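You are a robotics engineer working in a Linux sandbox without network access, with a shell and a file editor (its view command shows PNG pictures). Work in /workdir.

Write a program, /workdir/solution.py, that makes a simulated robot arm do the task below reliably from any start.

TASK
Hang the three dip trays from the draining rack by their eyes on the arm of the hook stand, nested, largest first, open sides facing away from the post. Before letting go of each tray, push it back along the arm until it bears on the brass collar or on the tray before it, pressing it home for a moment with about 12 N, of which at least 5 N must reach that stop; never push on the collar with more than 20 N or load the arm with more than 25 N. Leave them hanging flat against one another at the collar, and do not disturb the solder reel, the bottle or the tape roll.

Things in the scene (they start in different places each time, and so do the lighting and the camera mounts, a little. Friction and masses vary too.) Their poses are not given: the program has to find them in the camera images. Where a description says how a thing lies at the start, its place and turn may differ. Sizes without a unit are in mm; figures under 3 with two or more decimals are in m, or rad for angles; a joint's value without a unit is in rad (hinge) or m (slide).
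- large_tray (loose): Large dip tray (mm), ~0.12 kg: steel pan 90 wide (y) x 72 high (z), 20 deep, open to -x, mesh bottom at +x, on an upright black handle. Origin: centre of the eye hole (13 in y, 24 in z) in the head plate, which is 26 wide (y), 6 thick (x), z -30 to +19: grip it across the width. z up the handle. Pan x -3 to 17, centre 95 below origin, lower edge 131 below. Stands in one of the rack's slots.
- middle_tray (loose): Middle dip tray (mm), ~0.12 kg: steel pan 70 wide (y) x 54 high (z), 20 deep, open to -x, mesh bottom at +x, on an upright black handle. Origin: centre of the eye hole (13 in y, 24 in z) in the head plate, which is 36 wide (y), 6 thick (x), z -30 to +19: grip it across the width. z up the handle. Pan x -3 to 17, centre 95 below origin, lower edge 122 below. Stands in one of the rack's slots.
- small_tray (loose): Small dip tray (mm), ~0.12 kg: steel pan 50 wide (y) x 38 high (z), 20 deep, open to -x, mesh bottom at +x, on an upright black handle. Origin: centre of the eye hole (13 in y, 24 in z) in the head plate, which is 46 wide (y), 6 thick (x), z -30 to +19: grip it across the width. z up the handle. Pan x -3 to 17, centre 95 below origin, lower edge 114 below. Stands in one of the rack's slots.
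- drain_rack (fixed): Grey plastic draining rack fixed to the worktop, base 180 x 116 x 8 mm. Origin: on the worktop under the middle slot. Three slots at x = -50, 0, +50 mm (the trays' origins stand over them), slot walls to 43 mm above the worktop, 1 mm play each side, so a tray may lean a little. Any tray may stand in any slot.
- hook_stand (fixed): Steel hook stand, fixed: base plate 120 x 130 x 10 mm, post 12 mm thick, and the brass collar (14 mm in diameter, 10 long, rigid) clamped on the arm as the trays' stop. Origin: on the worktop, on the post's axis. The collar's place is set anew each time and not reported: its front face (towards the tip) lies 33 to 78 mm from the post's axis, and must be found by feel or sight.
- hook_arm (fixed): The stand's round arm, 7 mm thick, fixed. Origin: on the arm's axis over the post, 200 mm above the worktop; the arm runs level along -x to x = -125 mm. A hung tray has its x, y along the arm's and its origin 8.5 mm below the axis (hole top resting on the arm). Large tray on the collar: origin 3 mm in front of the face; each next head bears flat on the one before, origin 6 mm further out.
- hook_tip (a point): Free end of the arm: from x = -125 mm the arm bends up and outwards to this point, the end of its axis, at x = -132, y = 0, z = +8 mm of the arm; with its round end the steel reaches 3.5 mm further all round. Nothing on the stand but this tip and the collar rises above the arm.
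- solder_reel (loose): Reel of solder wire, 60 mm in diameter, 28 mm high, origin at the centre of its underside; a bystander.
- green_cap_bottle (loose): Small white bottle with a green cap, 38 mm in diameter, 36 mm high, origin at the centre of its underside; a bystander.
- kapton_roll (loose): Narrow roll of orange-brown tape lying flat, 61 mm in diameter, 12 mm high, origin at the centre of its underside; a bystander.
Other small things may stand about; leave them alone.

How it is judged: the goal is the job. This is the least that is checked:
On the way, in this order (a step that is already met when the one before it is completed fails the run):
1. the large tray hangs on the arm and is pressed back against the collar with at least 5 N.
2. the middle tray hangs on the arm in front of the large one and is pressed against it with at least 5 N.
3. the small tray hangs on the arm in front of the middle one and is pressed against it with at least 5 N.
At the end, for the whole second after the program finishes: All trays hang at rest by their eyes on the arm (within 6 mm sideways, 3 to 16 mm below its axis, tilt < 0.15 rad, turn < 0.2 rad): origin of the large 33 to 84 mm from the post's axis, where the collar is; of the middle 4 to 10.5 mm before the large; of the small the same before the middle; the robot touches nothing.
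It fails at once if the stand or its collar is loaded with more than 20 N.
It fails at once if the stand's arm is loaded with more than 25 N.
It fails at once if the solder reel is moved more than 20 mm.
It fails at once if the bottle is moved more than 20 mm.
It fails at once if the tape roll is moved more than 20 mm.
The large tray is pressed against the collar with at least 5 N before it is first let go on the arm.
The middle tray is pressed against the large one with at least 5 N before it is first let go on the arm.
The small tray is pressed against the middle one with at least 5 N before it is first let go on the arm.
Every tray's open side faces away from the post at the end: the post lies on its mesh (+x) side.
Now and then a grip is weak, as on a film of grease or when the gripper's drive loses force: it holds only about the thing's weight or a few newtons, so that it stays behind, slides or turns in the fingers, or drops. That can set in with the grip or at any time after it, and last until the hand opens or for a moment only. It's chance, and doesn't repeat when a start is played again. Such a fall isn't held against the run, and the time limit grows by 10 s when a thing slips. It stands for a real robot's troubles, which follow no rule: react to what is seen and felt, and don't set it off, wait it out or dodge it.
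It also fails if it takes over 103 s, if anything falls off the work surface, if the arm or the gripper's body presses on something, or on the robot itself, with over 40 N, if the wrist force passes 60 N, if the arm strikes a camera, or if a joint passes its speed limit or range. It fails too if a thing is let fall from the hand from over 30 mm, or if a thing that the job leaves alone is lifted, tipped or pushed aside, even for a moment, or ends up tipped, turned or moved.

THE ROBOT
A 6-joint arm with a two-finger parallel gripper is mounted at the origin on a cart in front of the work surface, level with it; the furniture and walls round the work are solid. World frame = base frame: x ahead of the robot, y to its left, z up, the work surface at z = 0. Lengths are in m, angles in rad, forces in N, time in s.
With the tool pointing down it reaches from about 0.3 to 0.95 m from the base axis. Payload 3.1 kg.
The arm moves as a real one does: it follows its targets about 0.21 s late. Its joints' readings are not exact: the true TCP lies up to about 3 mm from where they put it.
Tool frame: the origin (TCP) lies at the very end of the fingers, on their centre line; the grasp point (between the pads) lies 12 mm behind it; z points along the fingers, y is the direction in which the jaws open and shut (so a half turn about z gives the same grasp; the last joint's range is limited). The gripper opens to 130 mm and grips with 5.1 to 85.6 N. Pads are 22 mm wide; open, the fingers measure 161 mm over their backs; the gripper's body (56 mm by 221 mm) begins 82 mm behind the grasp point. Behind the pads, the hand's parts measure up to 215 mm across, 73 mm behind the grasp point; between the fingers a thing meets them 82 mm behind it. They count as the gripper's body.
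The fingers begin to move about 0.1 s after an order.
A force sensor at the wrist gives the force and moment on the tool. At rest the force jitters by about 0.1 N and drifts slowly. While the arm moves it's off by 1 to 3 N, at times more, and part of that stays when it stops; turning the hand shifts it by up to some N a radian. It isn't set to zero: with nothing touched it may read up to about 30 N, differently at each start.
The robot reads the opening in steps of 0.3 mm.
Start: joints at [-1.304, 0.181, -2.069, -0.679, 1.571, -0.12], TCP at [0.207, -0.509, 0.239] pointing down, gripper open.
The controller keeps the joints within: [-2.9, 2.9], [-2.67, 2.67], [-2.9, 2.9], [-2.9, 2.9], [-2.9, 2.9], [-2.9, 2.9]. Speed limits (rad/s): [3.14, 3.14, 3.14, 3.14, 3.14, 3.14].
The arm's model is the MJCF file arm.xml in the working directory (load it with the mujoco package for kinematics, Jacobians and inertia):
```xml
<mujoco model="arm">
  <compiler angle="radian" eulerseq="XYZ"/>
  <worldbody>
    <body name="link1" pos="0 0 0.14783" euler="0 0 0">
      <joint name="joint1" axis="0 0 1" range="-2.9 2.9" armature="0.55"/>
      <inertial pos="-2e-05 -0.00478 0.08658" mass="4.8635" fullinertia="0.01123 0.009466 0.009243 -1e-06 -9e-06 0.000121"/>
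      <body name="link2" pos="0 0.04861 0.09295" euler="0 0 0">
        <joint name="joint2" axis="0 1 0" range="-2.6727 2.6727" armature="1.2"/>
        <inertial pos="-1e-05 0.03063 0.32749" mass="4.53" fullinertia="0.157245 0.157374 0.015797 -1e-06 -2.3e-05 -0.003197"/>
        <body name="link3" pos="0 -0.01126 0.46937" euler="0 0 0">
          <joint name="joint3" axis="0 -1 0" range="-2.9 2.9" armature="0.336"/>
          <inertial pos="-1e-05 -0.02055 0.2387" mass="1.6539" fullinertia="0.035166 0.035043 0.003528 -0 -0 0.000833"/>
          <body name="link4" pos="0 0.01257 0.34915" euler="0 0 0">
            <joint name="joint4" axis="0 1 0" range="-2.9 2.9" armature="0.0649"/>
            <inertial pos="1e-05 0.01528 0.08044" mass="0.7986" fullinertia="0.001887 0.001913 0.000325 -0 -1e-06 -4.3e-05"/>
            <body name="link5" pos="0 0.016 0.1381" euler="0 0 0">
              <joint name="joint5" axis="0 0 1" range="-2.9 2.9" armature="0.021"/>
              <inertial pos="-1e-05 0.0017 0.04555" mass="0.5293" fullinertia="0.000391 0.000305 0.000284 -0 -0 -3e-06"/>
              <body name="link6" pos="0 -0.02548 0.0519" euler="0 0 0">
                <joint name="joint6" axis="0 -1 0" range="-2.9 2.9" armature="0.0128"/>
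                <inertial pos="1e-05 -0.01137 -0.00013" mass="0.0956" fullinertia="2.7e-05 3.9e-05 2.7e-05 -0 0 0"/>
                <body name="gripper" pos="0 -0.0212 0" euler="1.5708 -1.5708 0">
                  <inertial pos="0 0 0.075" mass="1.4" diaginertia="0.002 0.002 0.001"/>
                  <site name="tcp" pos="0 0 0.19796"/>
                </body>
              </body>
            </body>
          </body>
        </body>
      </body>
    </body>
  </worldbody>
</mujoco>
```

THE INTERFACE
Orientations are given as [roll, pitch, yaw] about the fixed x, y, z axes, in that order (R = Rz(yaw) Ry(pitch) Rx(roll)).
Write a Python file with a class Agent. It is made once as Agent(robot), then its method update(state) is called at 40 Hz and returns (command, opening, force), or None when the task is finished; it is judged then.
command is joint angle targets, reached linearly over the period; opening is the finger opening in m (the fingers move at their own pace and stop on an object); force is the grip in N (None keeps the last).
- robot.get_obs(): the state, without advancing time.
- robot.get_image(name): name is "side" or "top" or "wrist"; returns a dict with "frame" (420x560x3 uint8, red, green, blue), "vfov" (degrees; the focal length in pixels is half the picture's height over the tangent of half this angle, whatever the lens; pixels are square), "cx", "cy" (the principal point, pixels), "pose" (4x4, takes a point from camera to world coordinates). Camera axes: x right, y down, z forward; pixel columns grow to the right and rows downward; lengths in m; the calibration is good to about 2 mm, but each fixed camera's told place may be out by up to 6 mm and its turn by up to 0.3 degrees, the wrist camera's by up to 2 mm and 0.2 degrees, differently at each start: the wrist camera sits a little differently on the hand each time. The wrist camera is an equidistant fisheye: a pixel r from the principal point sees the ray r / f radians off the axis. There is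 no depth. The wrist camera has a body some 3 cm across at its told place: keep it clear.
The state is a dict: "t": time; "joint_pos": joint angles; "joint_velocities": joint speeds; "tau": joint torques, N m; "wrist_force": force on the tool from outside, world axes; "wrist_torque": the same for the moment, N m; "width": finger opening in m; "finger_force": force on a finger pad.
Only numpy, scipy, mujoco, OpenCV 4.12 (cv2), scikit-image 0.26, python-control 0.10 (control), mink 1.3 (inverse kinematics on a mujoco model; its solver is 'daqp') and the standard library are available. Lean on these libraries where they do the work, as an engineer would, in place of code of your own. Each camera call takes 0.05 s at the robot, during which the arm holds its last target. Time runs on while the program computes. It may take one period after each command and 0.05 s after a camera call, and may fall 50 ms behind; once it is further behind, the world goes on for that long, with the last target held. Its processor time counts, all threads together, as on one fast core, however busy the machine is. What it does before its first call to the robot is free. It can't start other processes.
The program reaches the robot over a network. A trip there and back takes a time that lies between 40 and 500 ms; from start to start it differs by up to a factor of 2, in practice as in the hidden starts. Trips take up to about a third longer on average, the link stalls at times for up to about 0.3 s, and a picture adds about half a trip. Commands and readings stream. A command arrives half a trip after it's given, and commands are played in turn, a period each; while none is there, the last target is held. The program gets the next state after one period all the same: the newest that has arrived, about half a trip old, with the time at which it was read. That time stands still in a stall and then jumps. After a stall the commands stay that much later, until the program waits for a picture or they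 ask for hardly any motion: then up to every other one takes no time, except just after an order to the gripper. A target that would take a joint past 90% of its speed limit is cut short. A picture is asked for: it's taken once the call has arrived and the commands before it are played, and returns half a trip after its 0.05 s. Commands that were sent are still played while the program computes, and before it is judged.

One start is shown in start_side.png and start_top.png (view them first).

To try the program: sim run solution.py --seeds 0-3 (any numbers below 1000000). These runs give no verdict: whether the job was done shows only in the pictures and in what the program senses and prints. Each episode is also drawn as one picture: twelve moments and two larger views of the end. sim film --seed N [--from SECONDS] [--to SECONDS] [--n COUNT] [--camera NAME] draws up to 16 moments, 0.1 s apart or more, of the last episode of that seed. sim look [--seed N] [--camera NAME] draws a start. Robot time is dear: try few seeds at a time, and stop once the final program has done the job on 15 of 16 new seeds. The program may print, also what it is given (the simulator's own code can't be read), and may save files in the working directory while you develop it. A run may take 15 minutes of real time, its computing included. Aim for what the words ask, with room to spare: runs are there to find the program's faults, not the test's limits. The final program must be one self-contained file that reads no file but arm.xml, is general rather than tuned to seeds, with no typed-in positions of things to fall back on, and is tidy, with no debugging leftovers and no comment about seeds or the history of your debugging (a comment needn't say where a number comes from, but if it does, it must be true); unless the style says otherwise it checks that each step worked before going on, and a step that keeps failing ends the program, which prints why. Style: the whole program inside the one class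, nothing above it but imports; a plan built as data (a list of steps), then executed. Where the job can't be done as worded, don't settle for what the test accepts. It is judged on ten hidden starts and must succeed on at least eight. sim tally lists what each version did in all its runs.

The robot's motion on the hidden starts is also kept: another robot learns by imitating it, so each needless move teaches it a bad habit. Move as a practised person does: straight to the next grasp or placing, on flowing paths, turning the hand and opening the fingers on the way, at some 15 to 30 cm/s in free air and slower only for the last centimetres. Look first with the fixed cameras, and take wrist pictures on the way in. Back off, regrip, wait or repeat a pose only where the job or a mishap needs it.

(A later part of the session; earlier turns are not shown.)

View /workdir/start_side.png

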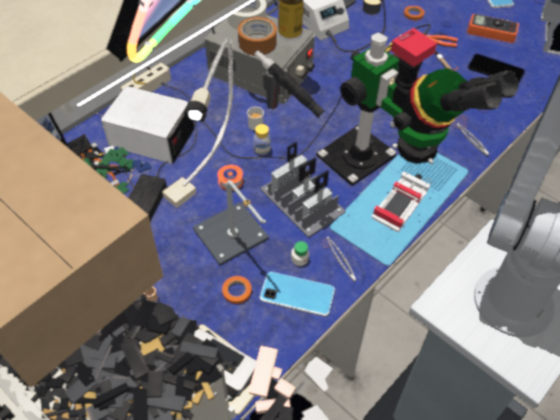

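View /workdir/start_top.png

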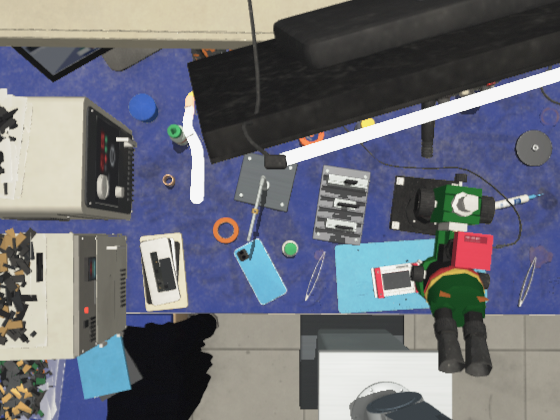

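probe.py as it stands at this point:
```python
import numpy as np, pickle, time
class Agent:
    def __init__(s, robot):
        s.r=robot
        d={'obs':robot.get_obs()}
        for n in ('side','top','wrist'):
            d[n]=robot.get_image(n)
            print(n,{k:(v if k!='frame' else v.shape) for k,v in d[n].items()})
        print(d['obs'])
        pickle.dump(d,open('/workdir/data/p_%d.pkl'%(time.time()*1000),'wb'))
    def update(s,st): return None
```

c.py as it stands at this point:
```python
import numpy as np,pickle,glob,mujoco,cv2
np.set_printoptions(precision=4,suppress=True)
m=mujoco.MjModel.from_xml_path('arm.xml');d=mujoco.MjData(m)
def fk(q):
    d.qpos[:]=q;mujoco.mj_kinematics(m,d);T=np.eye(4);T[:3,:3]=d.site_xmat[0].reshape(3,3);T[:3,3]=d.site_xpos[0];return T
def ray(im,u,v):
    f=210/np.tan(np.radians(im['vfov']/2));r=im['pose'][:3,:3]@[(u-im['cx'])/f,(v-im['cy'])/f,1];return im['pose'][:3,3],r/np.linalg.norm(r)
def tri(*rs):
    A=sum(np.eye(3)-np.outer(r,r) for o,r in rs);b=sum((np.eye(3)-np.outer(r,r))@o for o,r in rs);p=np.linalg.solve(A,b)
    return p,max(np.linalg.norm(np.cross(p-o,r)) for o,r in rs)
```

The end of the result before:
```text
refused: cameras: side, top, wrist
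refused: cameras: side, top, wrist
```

```bash
cd /workdir; rm data/p_*; cat > probe.py <<'E'
import numpy as np, pickle, zlib
class Agent:
    def __init__(s, robot):
        d={'obs':robot.get_obs()};ts=[d['obs']['t']]
        for n in ('side','top'):
            d[n]=robot.get_image(n); ts.append(robot.get_obs()['t'])
        k=zlib.crc32(d['top']['pose'].tobytes())
        print(k,ts)
        pickle.dump(d,open('/workdir/data/p_%d.pkl'%k,'wb'))
    def update(s,st): return None
E
sim run probe.py --seeds 0-11 | grep -v -e peaks -e printed | tee probe.log
for s in $(seq 12 43); do sim look --seed $s --camera top; done | tail -1
python - <<'E'
import cv2,numpy as np
t=[cv2.resize(cv2.imread(f'pics/look_{i}.png')[110:290,190:430],None,fx=1,fy=1) for i in range(15,47)]
cv2.imwrite('a.png',cv2.resize(np.vstack([np.hstack(t[i*6:i*6+6]) for i in range(5)]),None,fx=1.35,fy=1.35,interpolation=cv2.INTER_CUBIC))
E
```

View /workdir/a.png

```text
seed 0: ran (1.76 s)
    4268049931 [0.0, 0.1667, 0.3917]
seed 1: ran (1.68 s)
    2975600252 [0.0, 0.1417, 0.3333]
seed 2: ran (1.8 s)
    1129224139 [0.0, 0.2333, 0.45]
seed 3: ran (1.74 s)
    1603694929 [0.0, 0.1667, 0.375]
seed 4: ran (1.72 s)
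    3721637415 [0.0, 0.1667, 0.375]
seed 5: ran (2.07 s)
    275052031 [0.0, 0.4, 0.6917]
seed 6: ran (1.76 s)
    2092894287 [0.0, 0.1667, 0.4083]
seed 7: ran (1.87 s)
    1428026635 [0.0, 0.2167, 0.5]
seed 8: ran (1.78 s)
    4226252509 [0.0, 0.1917, 0.4333]
seed 9: ran (1.66 s)
    1661178643 [0.0, 0.1333, 0.3167]
seed 10: ran (1.7 s)
    611356848 [0.0, 0.15, 0.3417]
seed 11: ran (1.77 s)
    1030524934 [0.0, 0.1833, 0.35]
12 run
picture: /workdir/pics/look_47.png
[ WARN:0@0.008] global loadsave.cpp:275 findDecoder imread_('pics/look_15.png'): can't open/read file: check file path/integrity
Traceback (most recent call last):
  File "<stdin>", line 2, in <module>
TypeError: 'NoneType' object is not subscriptable
```

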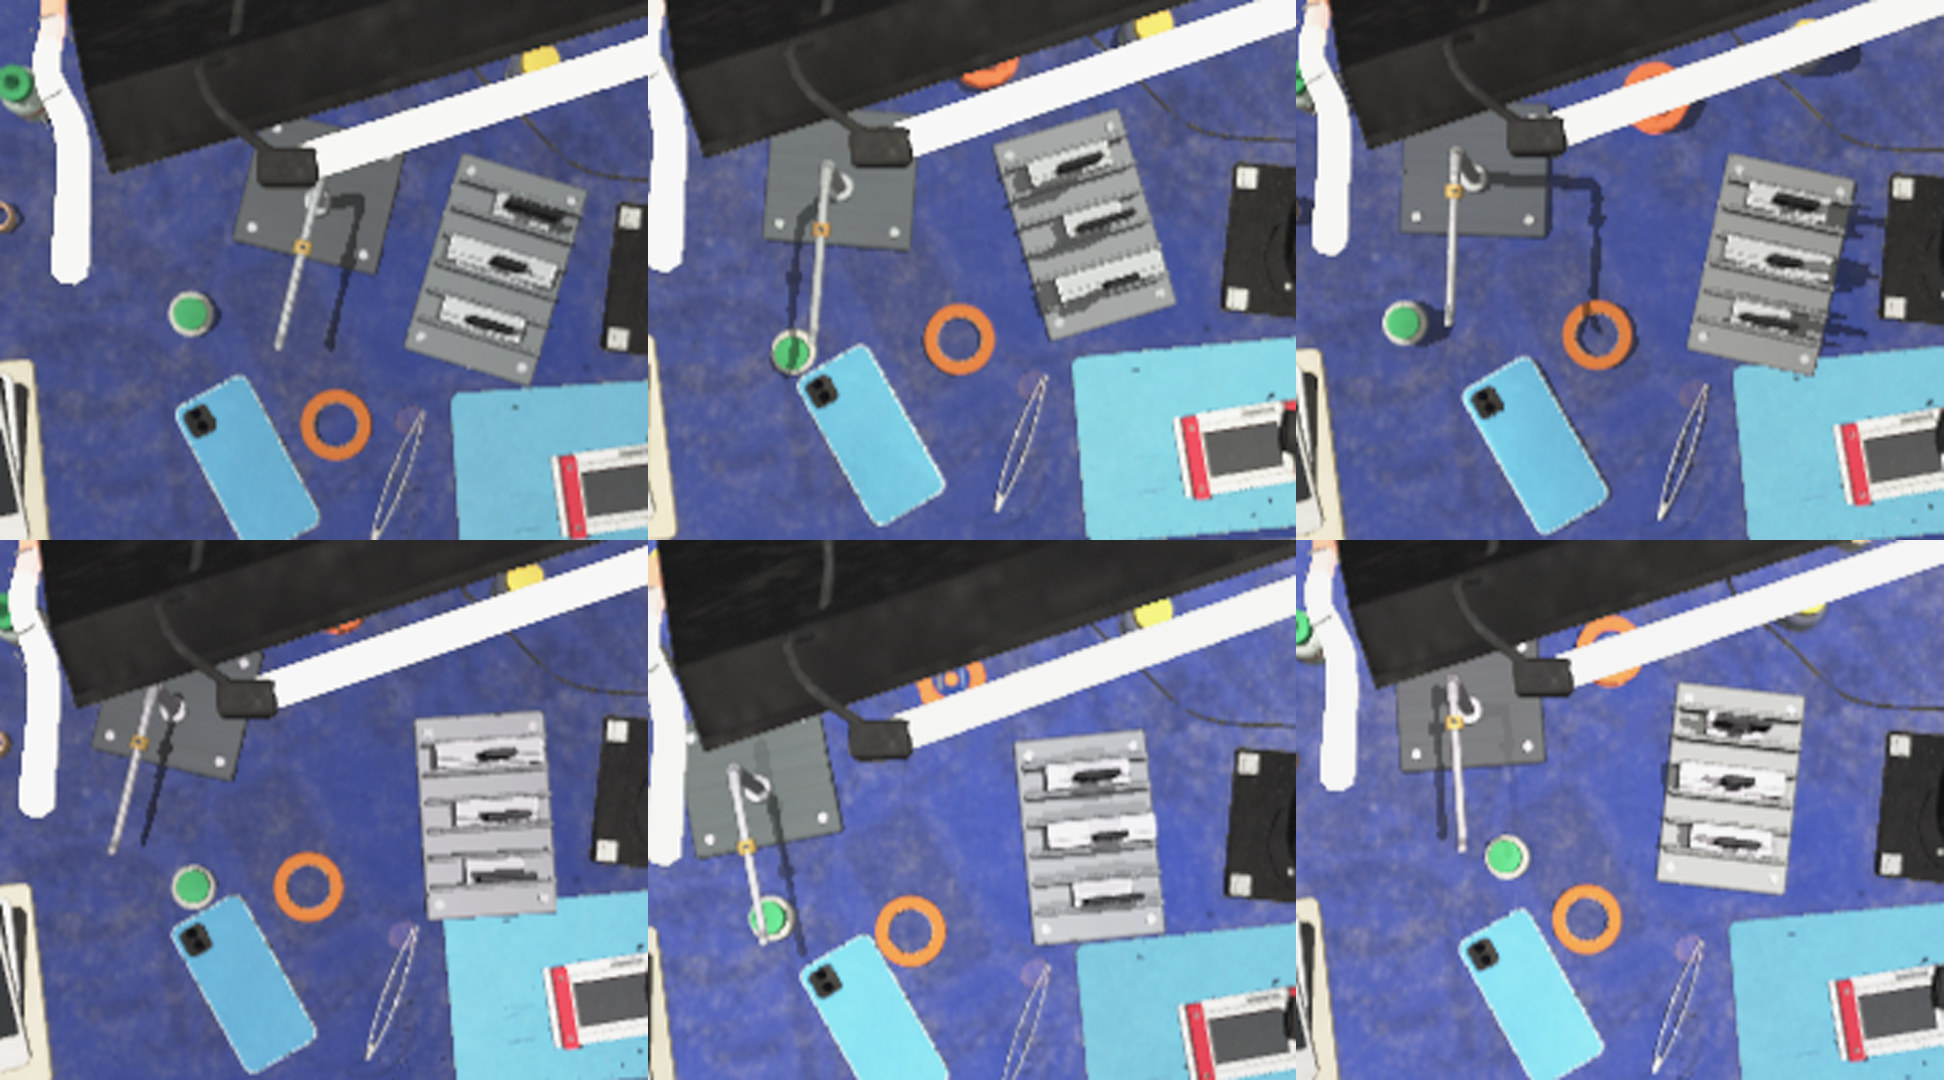

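```bash
cd /workdir; python - <<'E'
import cv2,numpy as np
t=[cv2.imread(f'pics/look_{i}.png')[120:290,190:410] for i in range(16,48)]
cv2.imwrite('a.png',cv2.resize(np.vstack([np.hstack(t[i*6:i*6+6]) for i in range(5)]),None,fx=1.45,fy=1.45,interpolation=cv2.INTER_CUBIC))
import re,os
L=open('probe.log').read()
for s,k in re.findall(r'seed (\d+).*\n\s+(\d+)',L): os.rename(f'data/p_{k}.pkl',f'data/s{s}.pkl')
E
```

View /workdir/a.png

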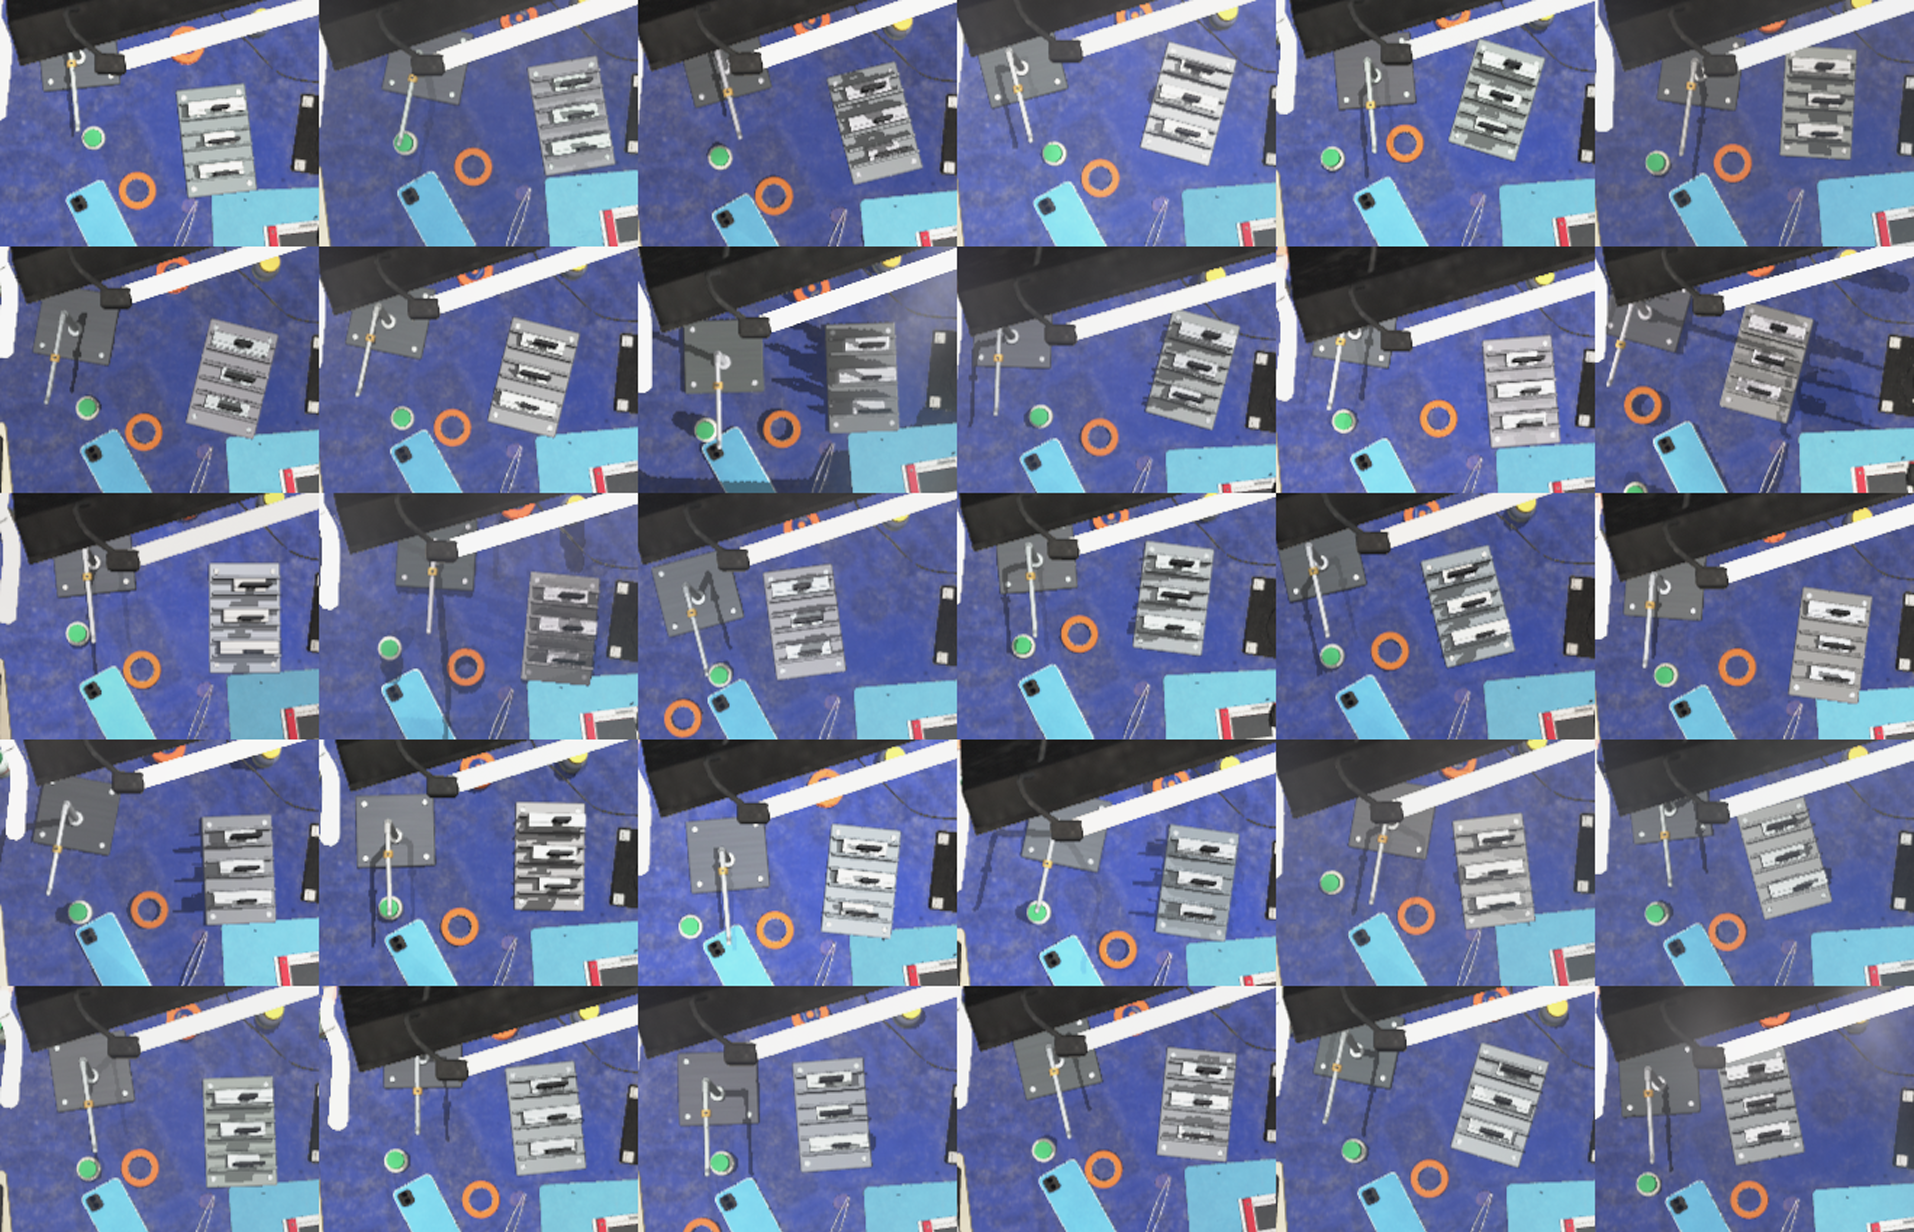

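```bash
cd /workdir; cat > coarse.py <<'E'
import numpy as np, cv2
def project(im,P,fish=False):
    T=im['pose'];c=(P-T[:3,3])@T[:3,:3];f=210/np.tan(np.radians(im['vfov']/2))
    if fish:
        r=np.hypot(c[...,0],c[...,1])+1e-12;k=f*np.arctan2(r,c[...,2])/r
    else:k=f/c[...,2]
    return np.stack([im['cx']+k*c[...,0],im['cy']+k*c[...,1]],-1)
CELL=.003
xs=np.arange(.25,.80,CELL);ys=np.arange(-.15,.55,CELL)
X,Y=np.meshgrid(xs,ys,indexing='ij')
def plane(im,F,z):
    uv=project(im,np.stack([X,Y,np.full_like(X,z)],-1)).astype(np.float32)
    return cv2.remap(F,uv,None,cv2.INTER_LINEAR)
def feats(im):
    g=im['frame'].astype(np.float32);hi=g.max(2);lo=g.min(2)
    grey=np.clip((.36-(hi-lo)/(hi+5))/.14,0,1)*np.clip((hi-35)/15,0,1)
    red=g[...,0];ridge=np.clip(cv2.morphologyEx(red,cv2.MORPH_TOPHAT,np.ones((7,7)))/60,0,1)
    return grey,ridge
def search(layers):
    k=np.arange(-52,53)*CELL;A,B=np.meshgrid(k,k,indexing='ij');best=(-9,)
    for yaw in np.arange(-.6,.61,.04):
        a=A*np.cos(yaw)+B*np.sin(yaw);b=-A*np.sin(yaw)+B*np.cos(yaw);S=0
        for F,(x0,x1,hw),rim in layers:
            d=np.maximum(np.maximum(x0-a,a-x1),abs(b)-hw)
            i=np.clip(.5-d/CELL,0,1);o=(1-i)*(d<rim);i=i*(d>-2*rim)
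            S=S+cv2.filter2D(F,-1,(i/i.sum()-o/o.sum()).astype(np.float32),borderType=cv2.BORDER_CONSTANT)
        i,j=np.unravel_index(S.argmax(),S.shape)
        if S[i,j]>best[0]:best=(S[i,j],xs[i],ys[j],yaw)
    return np.array(best)
def rack(im):
    g,r=feats(im);return search([(plane(im,g,.008),(-.09,.09,.058),.012)])
def stand(im):
    g,r=feats(im);return search([(plane(im,g,.01),(-.06,.06,.065),.012),(plane(im,r,.2),(-.135,.004,.0035),.009)])
if __name__=='__main__':
    import pickle,time
    np.set_printoptions(precision=3,suppress=True)
    for s in range(12):
        D=pickle.load(open(f'data/s{s}.pkl','rb'));t=time.process_time()
        print(s,rack(D['top']),rack(D['side']),stand(D['top']),stand(D['side']),time.process_time()-t)
E
python coarse.py
```

```text
0 [ 0.875  0.517  0.084 -0.28 ] [ 0.681  0.505  0.096 -0.28 ] [ 1.316  0.58   0.24  -0.24 ] [ 1.461  0.568  0.249 -0.24 ] 0.5374447440000001
1 [0.884 0.514 0.117 0.28 ] [0.733 0.517 0.111 0.28 ] [ 1.214  0.559  0.33  -0.08 ] [ 1.412  0.559  0.321 -0.08 ] 0.5322546850000001
2 [ 0.897  0.499  0.087 -0.24 ] [ 0.614  0.499  0.099 -0.24 ] [ 1.148  0.589  0.351 -0.04 ] [ 1.443  0.592  0.357 -0.04 ] 0.5384547770000001
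3 [0.896 0.487 0.078 0.04 ] [0.628 0.487 0.084 0.08 ] [ 1.07   0.586  0.354 -0.24 ] [ 1.49   0.592  0.354 -0.24 ] 0.5271791320000001
4 [0.91  0.49  0.111 0.08 ] [0.72  0.493 0.114 0.08 ] [1.025 0.55  0.399 0.16 ] [1.402 0.55  0.399 0.2  ] 0.530328844
5 [ 0.898  0.52   0.12  -0.12 ] [ 0.724  0.523  0.123 -0.12 ] [1.094 0.601 0.351 0.04 ] [1.371 0.604 0.354 0.08 ] 0.5173145690000003
6 [ 0.911  0.514  0.156 -0.08 ] [ 0.646  0.514  0.162 -0.08 ] [1.093 0.58  0.354 0.08 ] [1.447 0.592 0.36  0.08 ] 0.5204348599999995
7 [ 0.741  0.544  0.096 -0.24 ] [ 0.608  0.541  0.099 -0.24 ] [ 0.934  0.604  0.354 -0.16 ] [ 1.381  0.598  0.357 -0.16 ] 0.5208128700000003
8 [0.898 0.496 0.129 0.16 ] [0.692 0.496 0.123 0.2  ] [1.243 0.58  0.357 0.24 ] [1.311 0.58  0.351 0.28 ] 0.5246846320000005
9 [0.904 0.517 0.174 0.16 ] [0.719 0.505 0.189 0.16 ] [ 1.451  0.571  0.393 -0.12 ] [ 1.365  0.556  0.402 -0.08 ] 0.5255479419999993
10 [ 0.794  0.526  0.174 -0.2  ] [ 0.598  0.52   0.183 -0.2  ] [1.011 0.571 0.381 0.2  ] [1.338 0.565 0.39  0.24 ] 0.5270544629999998
11 [ 0.885  0.487  0.114 -0.28 ] [ 0.614  0.505  0.117 -0.24 ] [ 0.979  0.613  0.375 -0.24 ] [ 1.202  0.628  0.381 -0.2  ] 0.525152082
```

```bash
cd /workdir; cat > ex.py <<'E'
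import numpy as np, pickle, mujoco
from scipy.spatial.transform import Rotation as Ro
class Base:
    def __init__(s, robot):
        s.r=robot;s.m=mujoco.MjModel.from_xml_path('arm.xml');s.d=mujoco.MjData(s.m)
        s.st=robot.get_obs();s.q=np.array([-1.304,0.181,-2.069,-0.679,1.571,-0.12]);s.log=[];s.ims=[];s.w=.13;s.f=40
        p,R=s.fk(s.q);s.x=np.r_[p,np.arctan2(R[1,0],R[0,0]),0];s.g=s.run()
    def fk(s,q):
        s.d.qpos[:]=q;mujoco.mj_kinematics(s.m,s.d);mujoco.mj_comPos(s.m,s.d);return s.d.site_xpos[0].copy(),s.d.site_xmat[0].reshape(3,3).copy()
    def ik(s,x):
        Rt=Ro.from_euler('ZYX',[x[3],x[4],np.pi]).as_matrix();q=s.q.copy();J=np.zeros((6,6))
        for _ in range(4):
            p,R=s.fk(q);mujoco.mj_jacSite(s.m,s.d,J[:3],J[3:],0)
            q+=np.linalg.solve(J,np.r_[x[:3]-p,Ro.from_matrix(Rt@R.T).as_rotvec()])
        return q
    def go(s,x,T):
        a=s.x.copy();n=int(T*40)
        for i in range(1,n+1):
            u=i/n;s.x=a+(np.array(x)-a)*u**3*(10-15*u+6*u*u);s.q=s.ik(s.x);yield
    def wait(s,T):
        for _ in range(int(T*40)):yield
    def pic(s,n='wrist'):
        im=s.r.get_image(n);im['st']=s.r.get_obs();im['x']=s.x.copy();im['n']=n;im['q']=s.q.copy();s.ims.append(im)
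    def update(s,st):
        s.st=st
        try:next(s.g)
        except StopIteration:
            pickle.dump((s.log,s.ims),open('/workdir/data/%s.pkl'%s.name,'wb'));return None
        s.log.append(dict(st,q=s.q.copy(),x=s.x.copy(),w=s.w));return s.q,s.w,s.f
E
cat ex.py - > e1.py <<'E'
class Agent(Base):
    name='e1'
    def run(s):
        yield from s.go([.2,-.42,.52,-1.1,0],1.5)
        yield from s.go([.35,-.15,.52,-.5,0],1.5)
        s.pic()
        yield from s.go([.38,.10,.52,0,0],1.5)
        s.pic()
        s.w=.07
        yield from s.go([.44,.17,.36,0,0],1.5)
        s.pic();yield from s.wait(.5);s.pic()
        yield from s.go([.487,.15,.26,0,0],1.2)
        yield from s.wait(.5);s.pic();s.pic('side');s.pic('top')
        yield from s.go([.44,.15,.22,0,0],1.)
        yield from s.wait(.5);s.pic()
        yield from s.go([.44,.30,.26,-.24,0],1.2)
        yield from s.wait(.5);s.pic()
        s.w=.026
        yield from s.go([.435,.39,.204,-.24,0],1.2)
        yield from s.wait(.5);s.pic();s.pic('side');s.pic('top')
E
sim run e1.py --seeds 3 --film
python - <<'E'
from c import *
log,ims=pickle.load(open('data/e1.pkl','rb'))
W=[i['frame'][...,::-1] for i in ims]
cv2.imwrite('a.png',np.vstack([np.hstack(W[i*3:i*3+3]) for i in range(4)]))
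for i in ims:
    T=fk(i['st']['joint_pos']);print(i['n'],i['st']['t'],T[:3,3]-i['x'][:3],i['st']['joint_pos']-i['q'],(np.linalg.inv(T)@i['pose'])[:3,3])
E
```

View /workdir/a.png

```text
seed 3: ran (17.38 s)
  peaks (forces smoothed over 0.04 s; joint_speed as a share of its limit): {'wrist_N': 1.59, 'joint_speed': 0.32}
seed 3 drawn, picture: /workdir/pics/film_17_3.png
1 run
wrist 3.2 [-0.0019 -0.0031  0.0013] [-0.0115 -0.0023  0.0012  0.0008  0.0025 -0.0049] [ 0.0804  0.0061 -0.1792]
wrist 4.975 [-0.0014 -0.0026 -0.0011] [-0.0073 -0.0031 -0.0035  0.0025  0.0015 -0.0018] [ 0.0791  0.0046 -0.1776]
wrist 6.7417 [-0.0008 -0.0008  0.0026] [-0.0014 -0.0041  0.0045  0.0086  0.0004 -0.0017] [ 0.0788  0.0004 -0.1824]
wrist 7.45 [-0.      0.0001  0.    ] [-0.     -0.      0.     -0.      0.0003  0.    ] [ 0.0799 -0.0014 -0.1789]
wrist 9.4 [ 0.     -0.0001  0.0002] [ 0.0001 -0.0003  0.0001  0.0001 -0.0004  0.    ] [ 0.0799 -0.0014 -0.179 ]
side 9.625 [ 0. -0.  0.] [ 0.0001 -0.0001  0.     -0.     -0.0002  0.    ] [-0.5954 -0.6734 -0.9211]
top 9.8583 [-0.  0.  0.] [ 0.0001 -0.      0.     -0.     -0.0001 -0.    ] [-0.0605 -0.0896 -1.2126]
wrist 11.5833 [-0.0002  0.0008  0.0001] [ 0.0014  0.      0.0002  0.0001  0.001  -0.    ] [ 0.0799 -0.0017 -0.1789]
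wrist 13.5333 [-0.     -0.0001 -0.    ] [-0.0003 -0.0001 -0.0003 -0.0002  0.0002 -0.0001] [ 0.0799 -0.0013 -0.1788]
wrist 15.5083 [ 0.0001 -0.0001  0.0001] [-0.0002 -0.0002 -0.      0.      0.0001 -0.    ] [ 0.0799 -0.0014 -0.1789]
side 15.775 [ 0. -0.  0.] [-0.0001 -0.      0.     -0.      0.      0.    ] [-0.631  -0.2918 -0.977 ]
top 16.0167 [0. 0. 0.] [-0.  0.  0. -0.  0.  0.] [ 0.0274  0.148  -1.2686]
```

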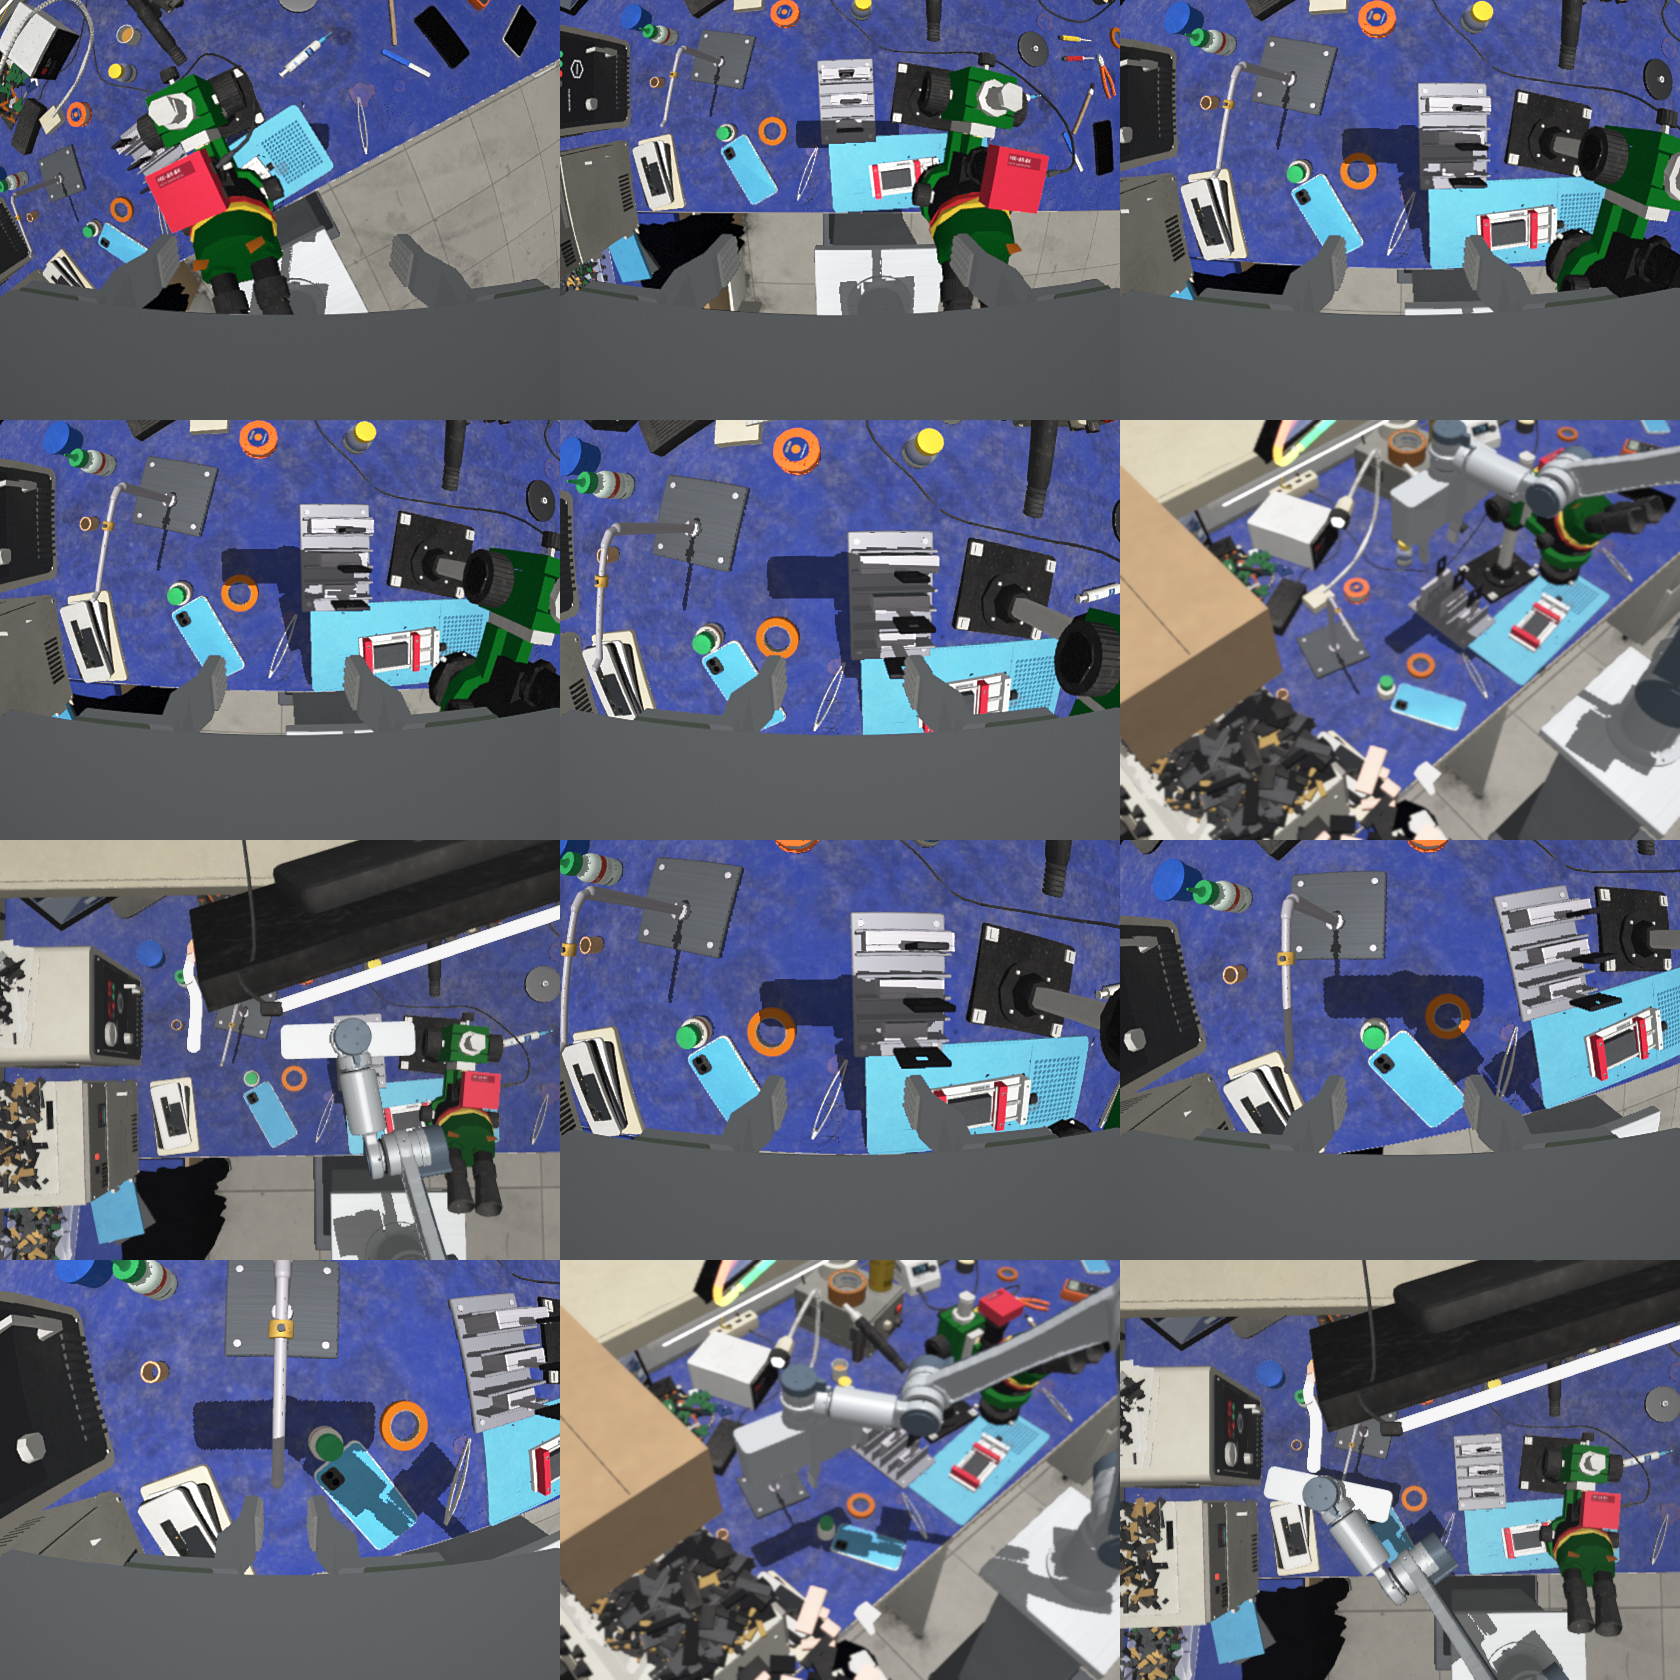

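```bash
cd /workdir; python - <<'E'
from c import *
log,ims=pickle.load(open('data/e1.pkl','rb'))
def crop(i,x,y,w,h,s): return cv2.resize(ims[i]['frame'][y:y+h,x:x+w,::-1],None,fx=s,fy=s,interpolation=cv2.INTER_CUBIC)
cv2.imwrite('a.png',np.hstack([crop(1,240,30,300,300,3),crop(3,260,30,300,300,3)]))
cv2.imwrite('b.png',np.hstack([crop(7,270,60,160,220,4),crop(9,210,0,140,293,3)[:879].repeat(1,0)[np.r_[0:879,878]],crop(4,270,90,160,220,4)]))
E
```

View /workdir/a.png

View /workdir/b.png

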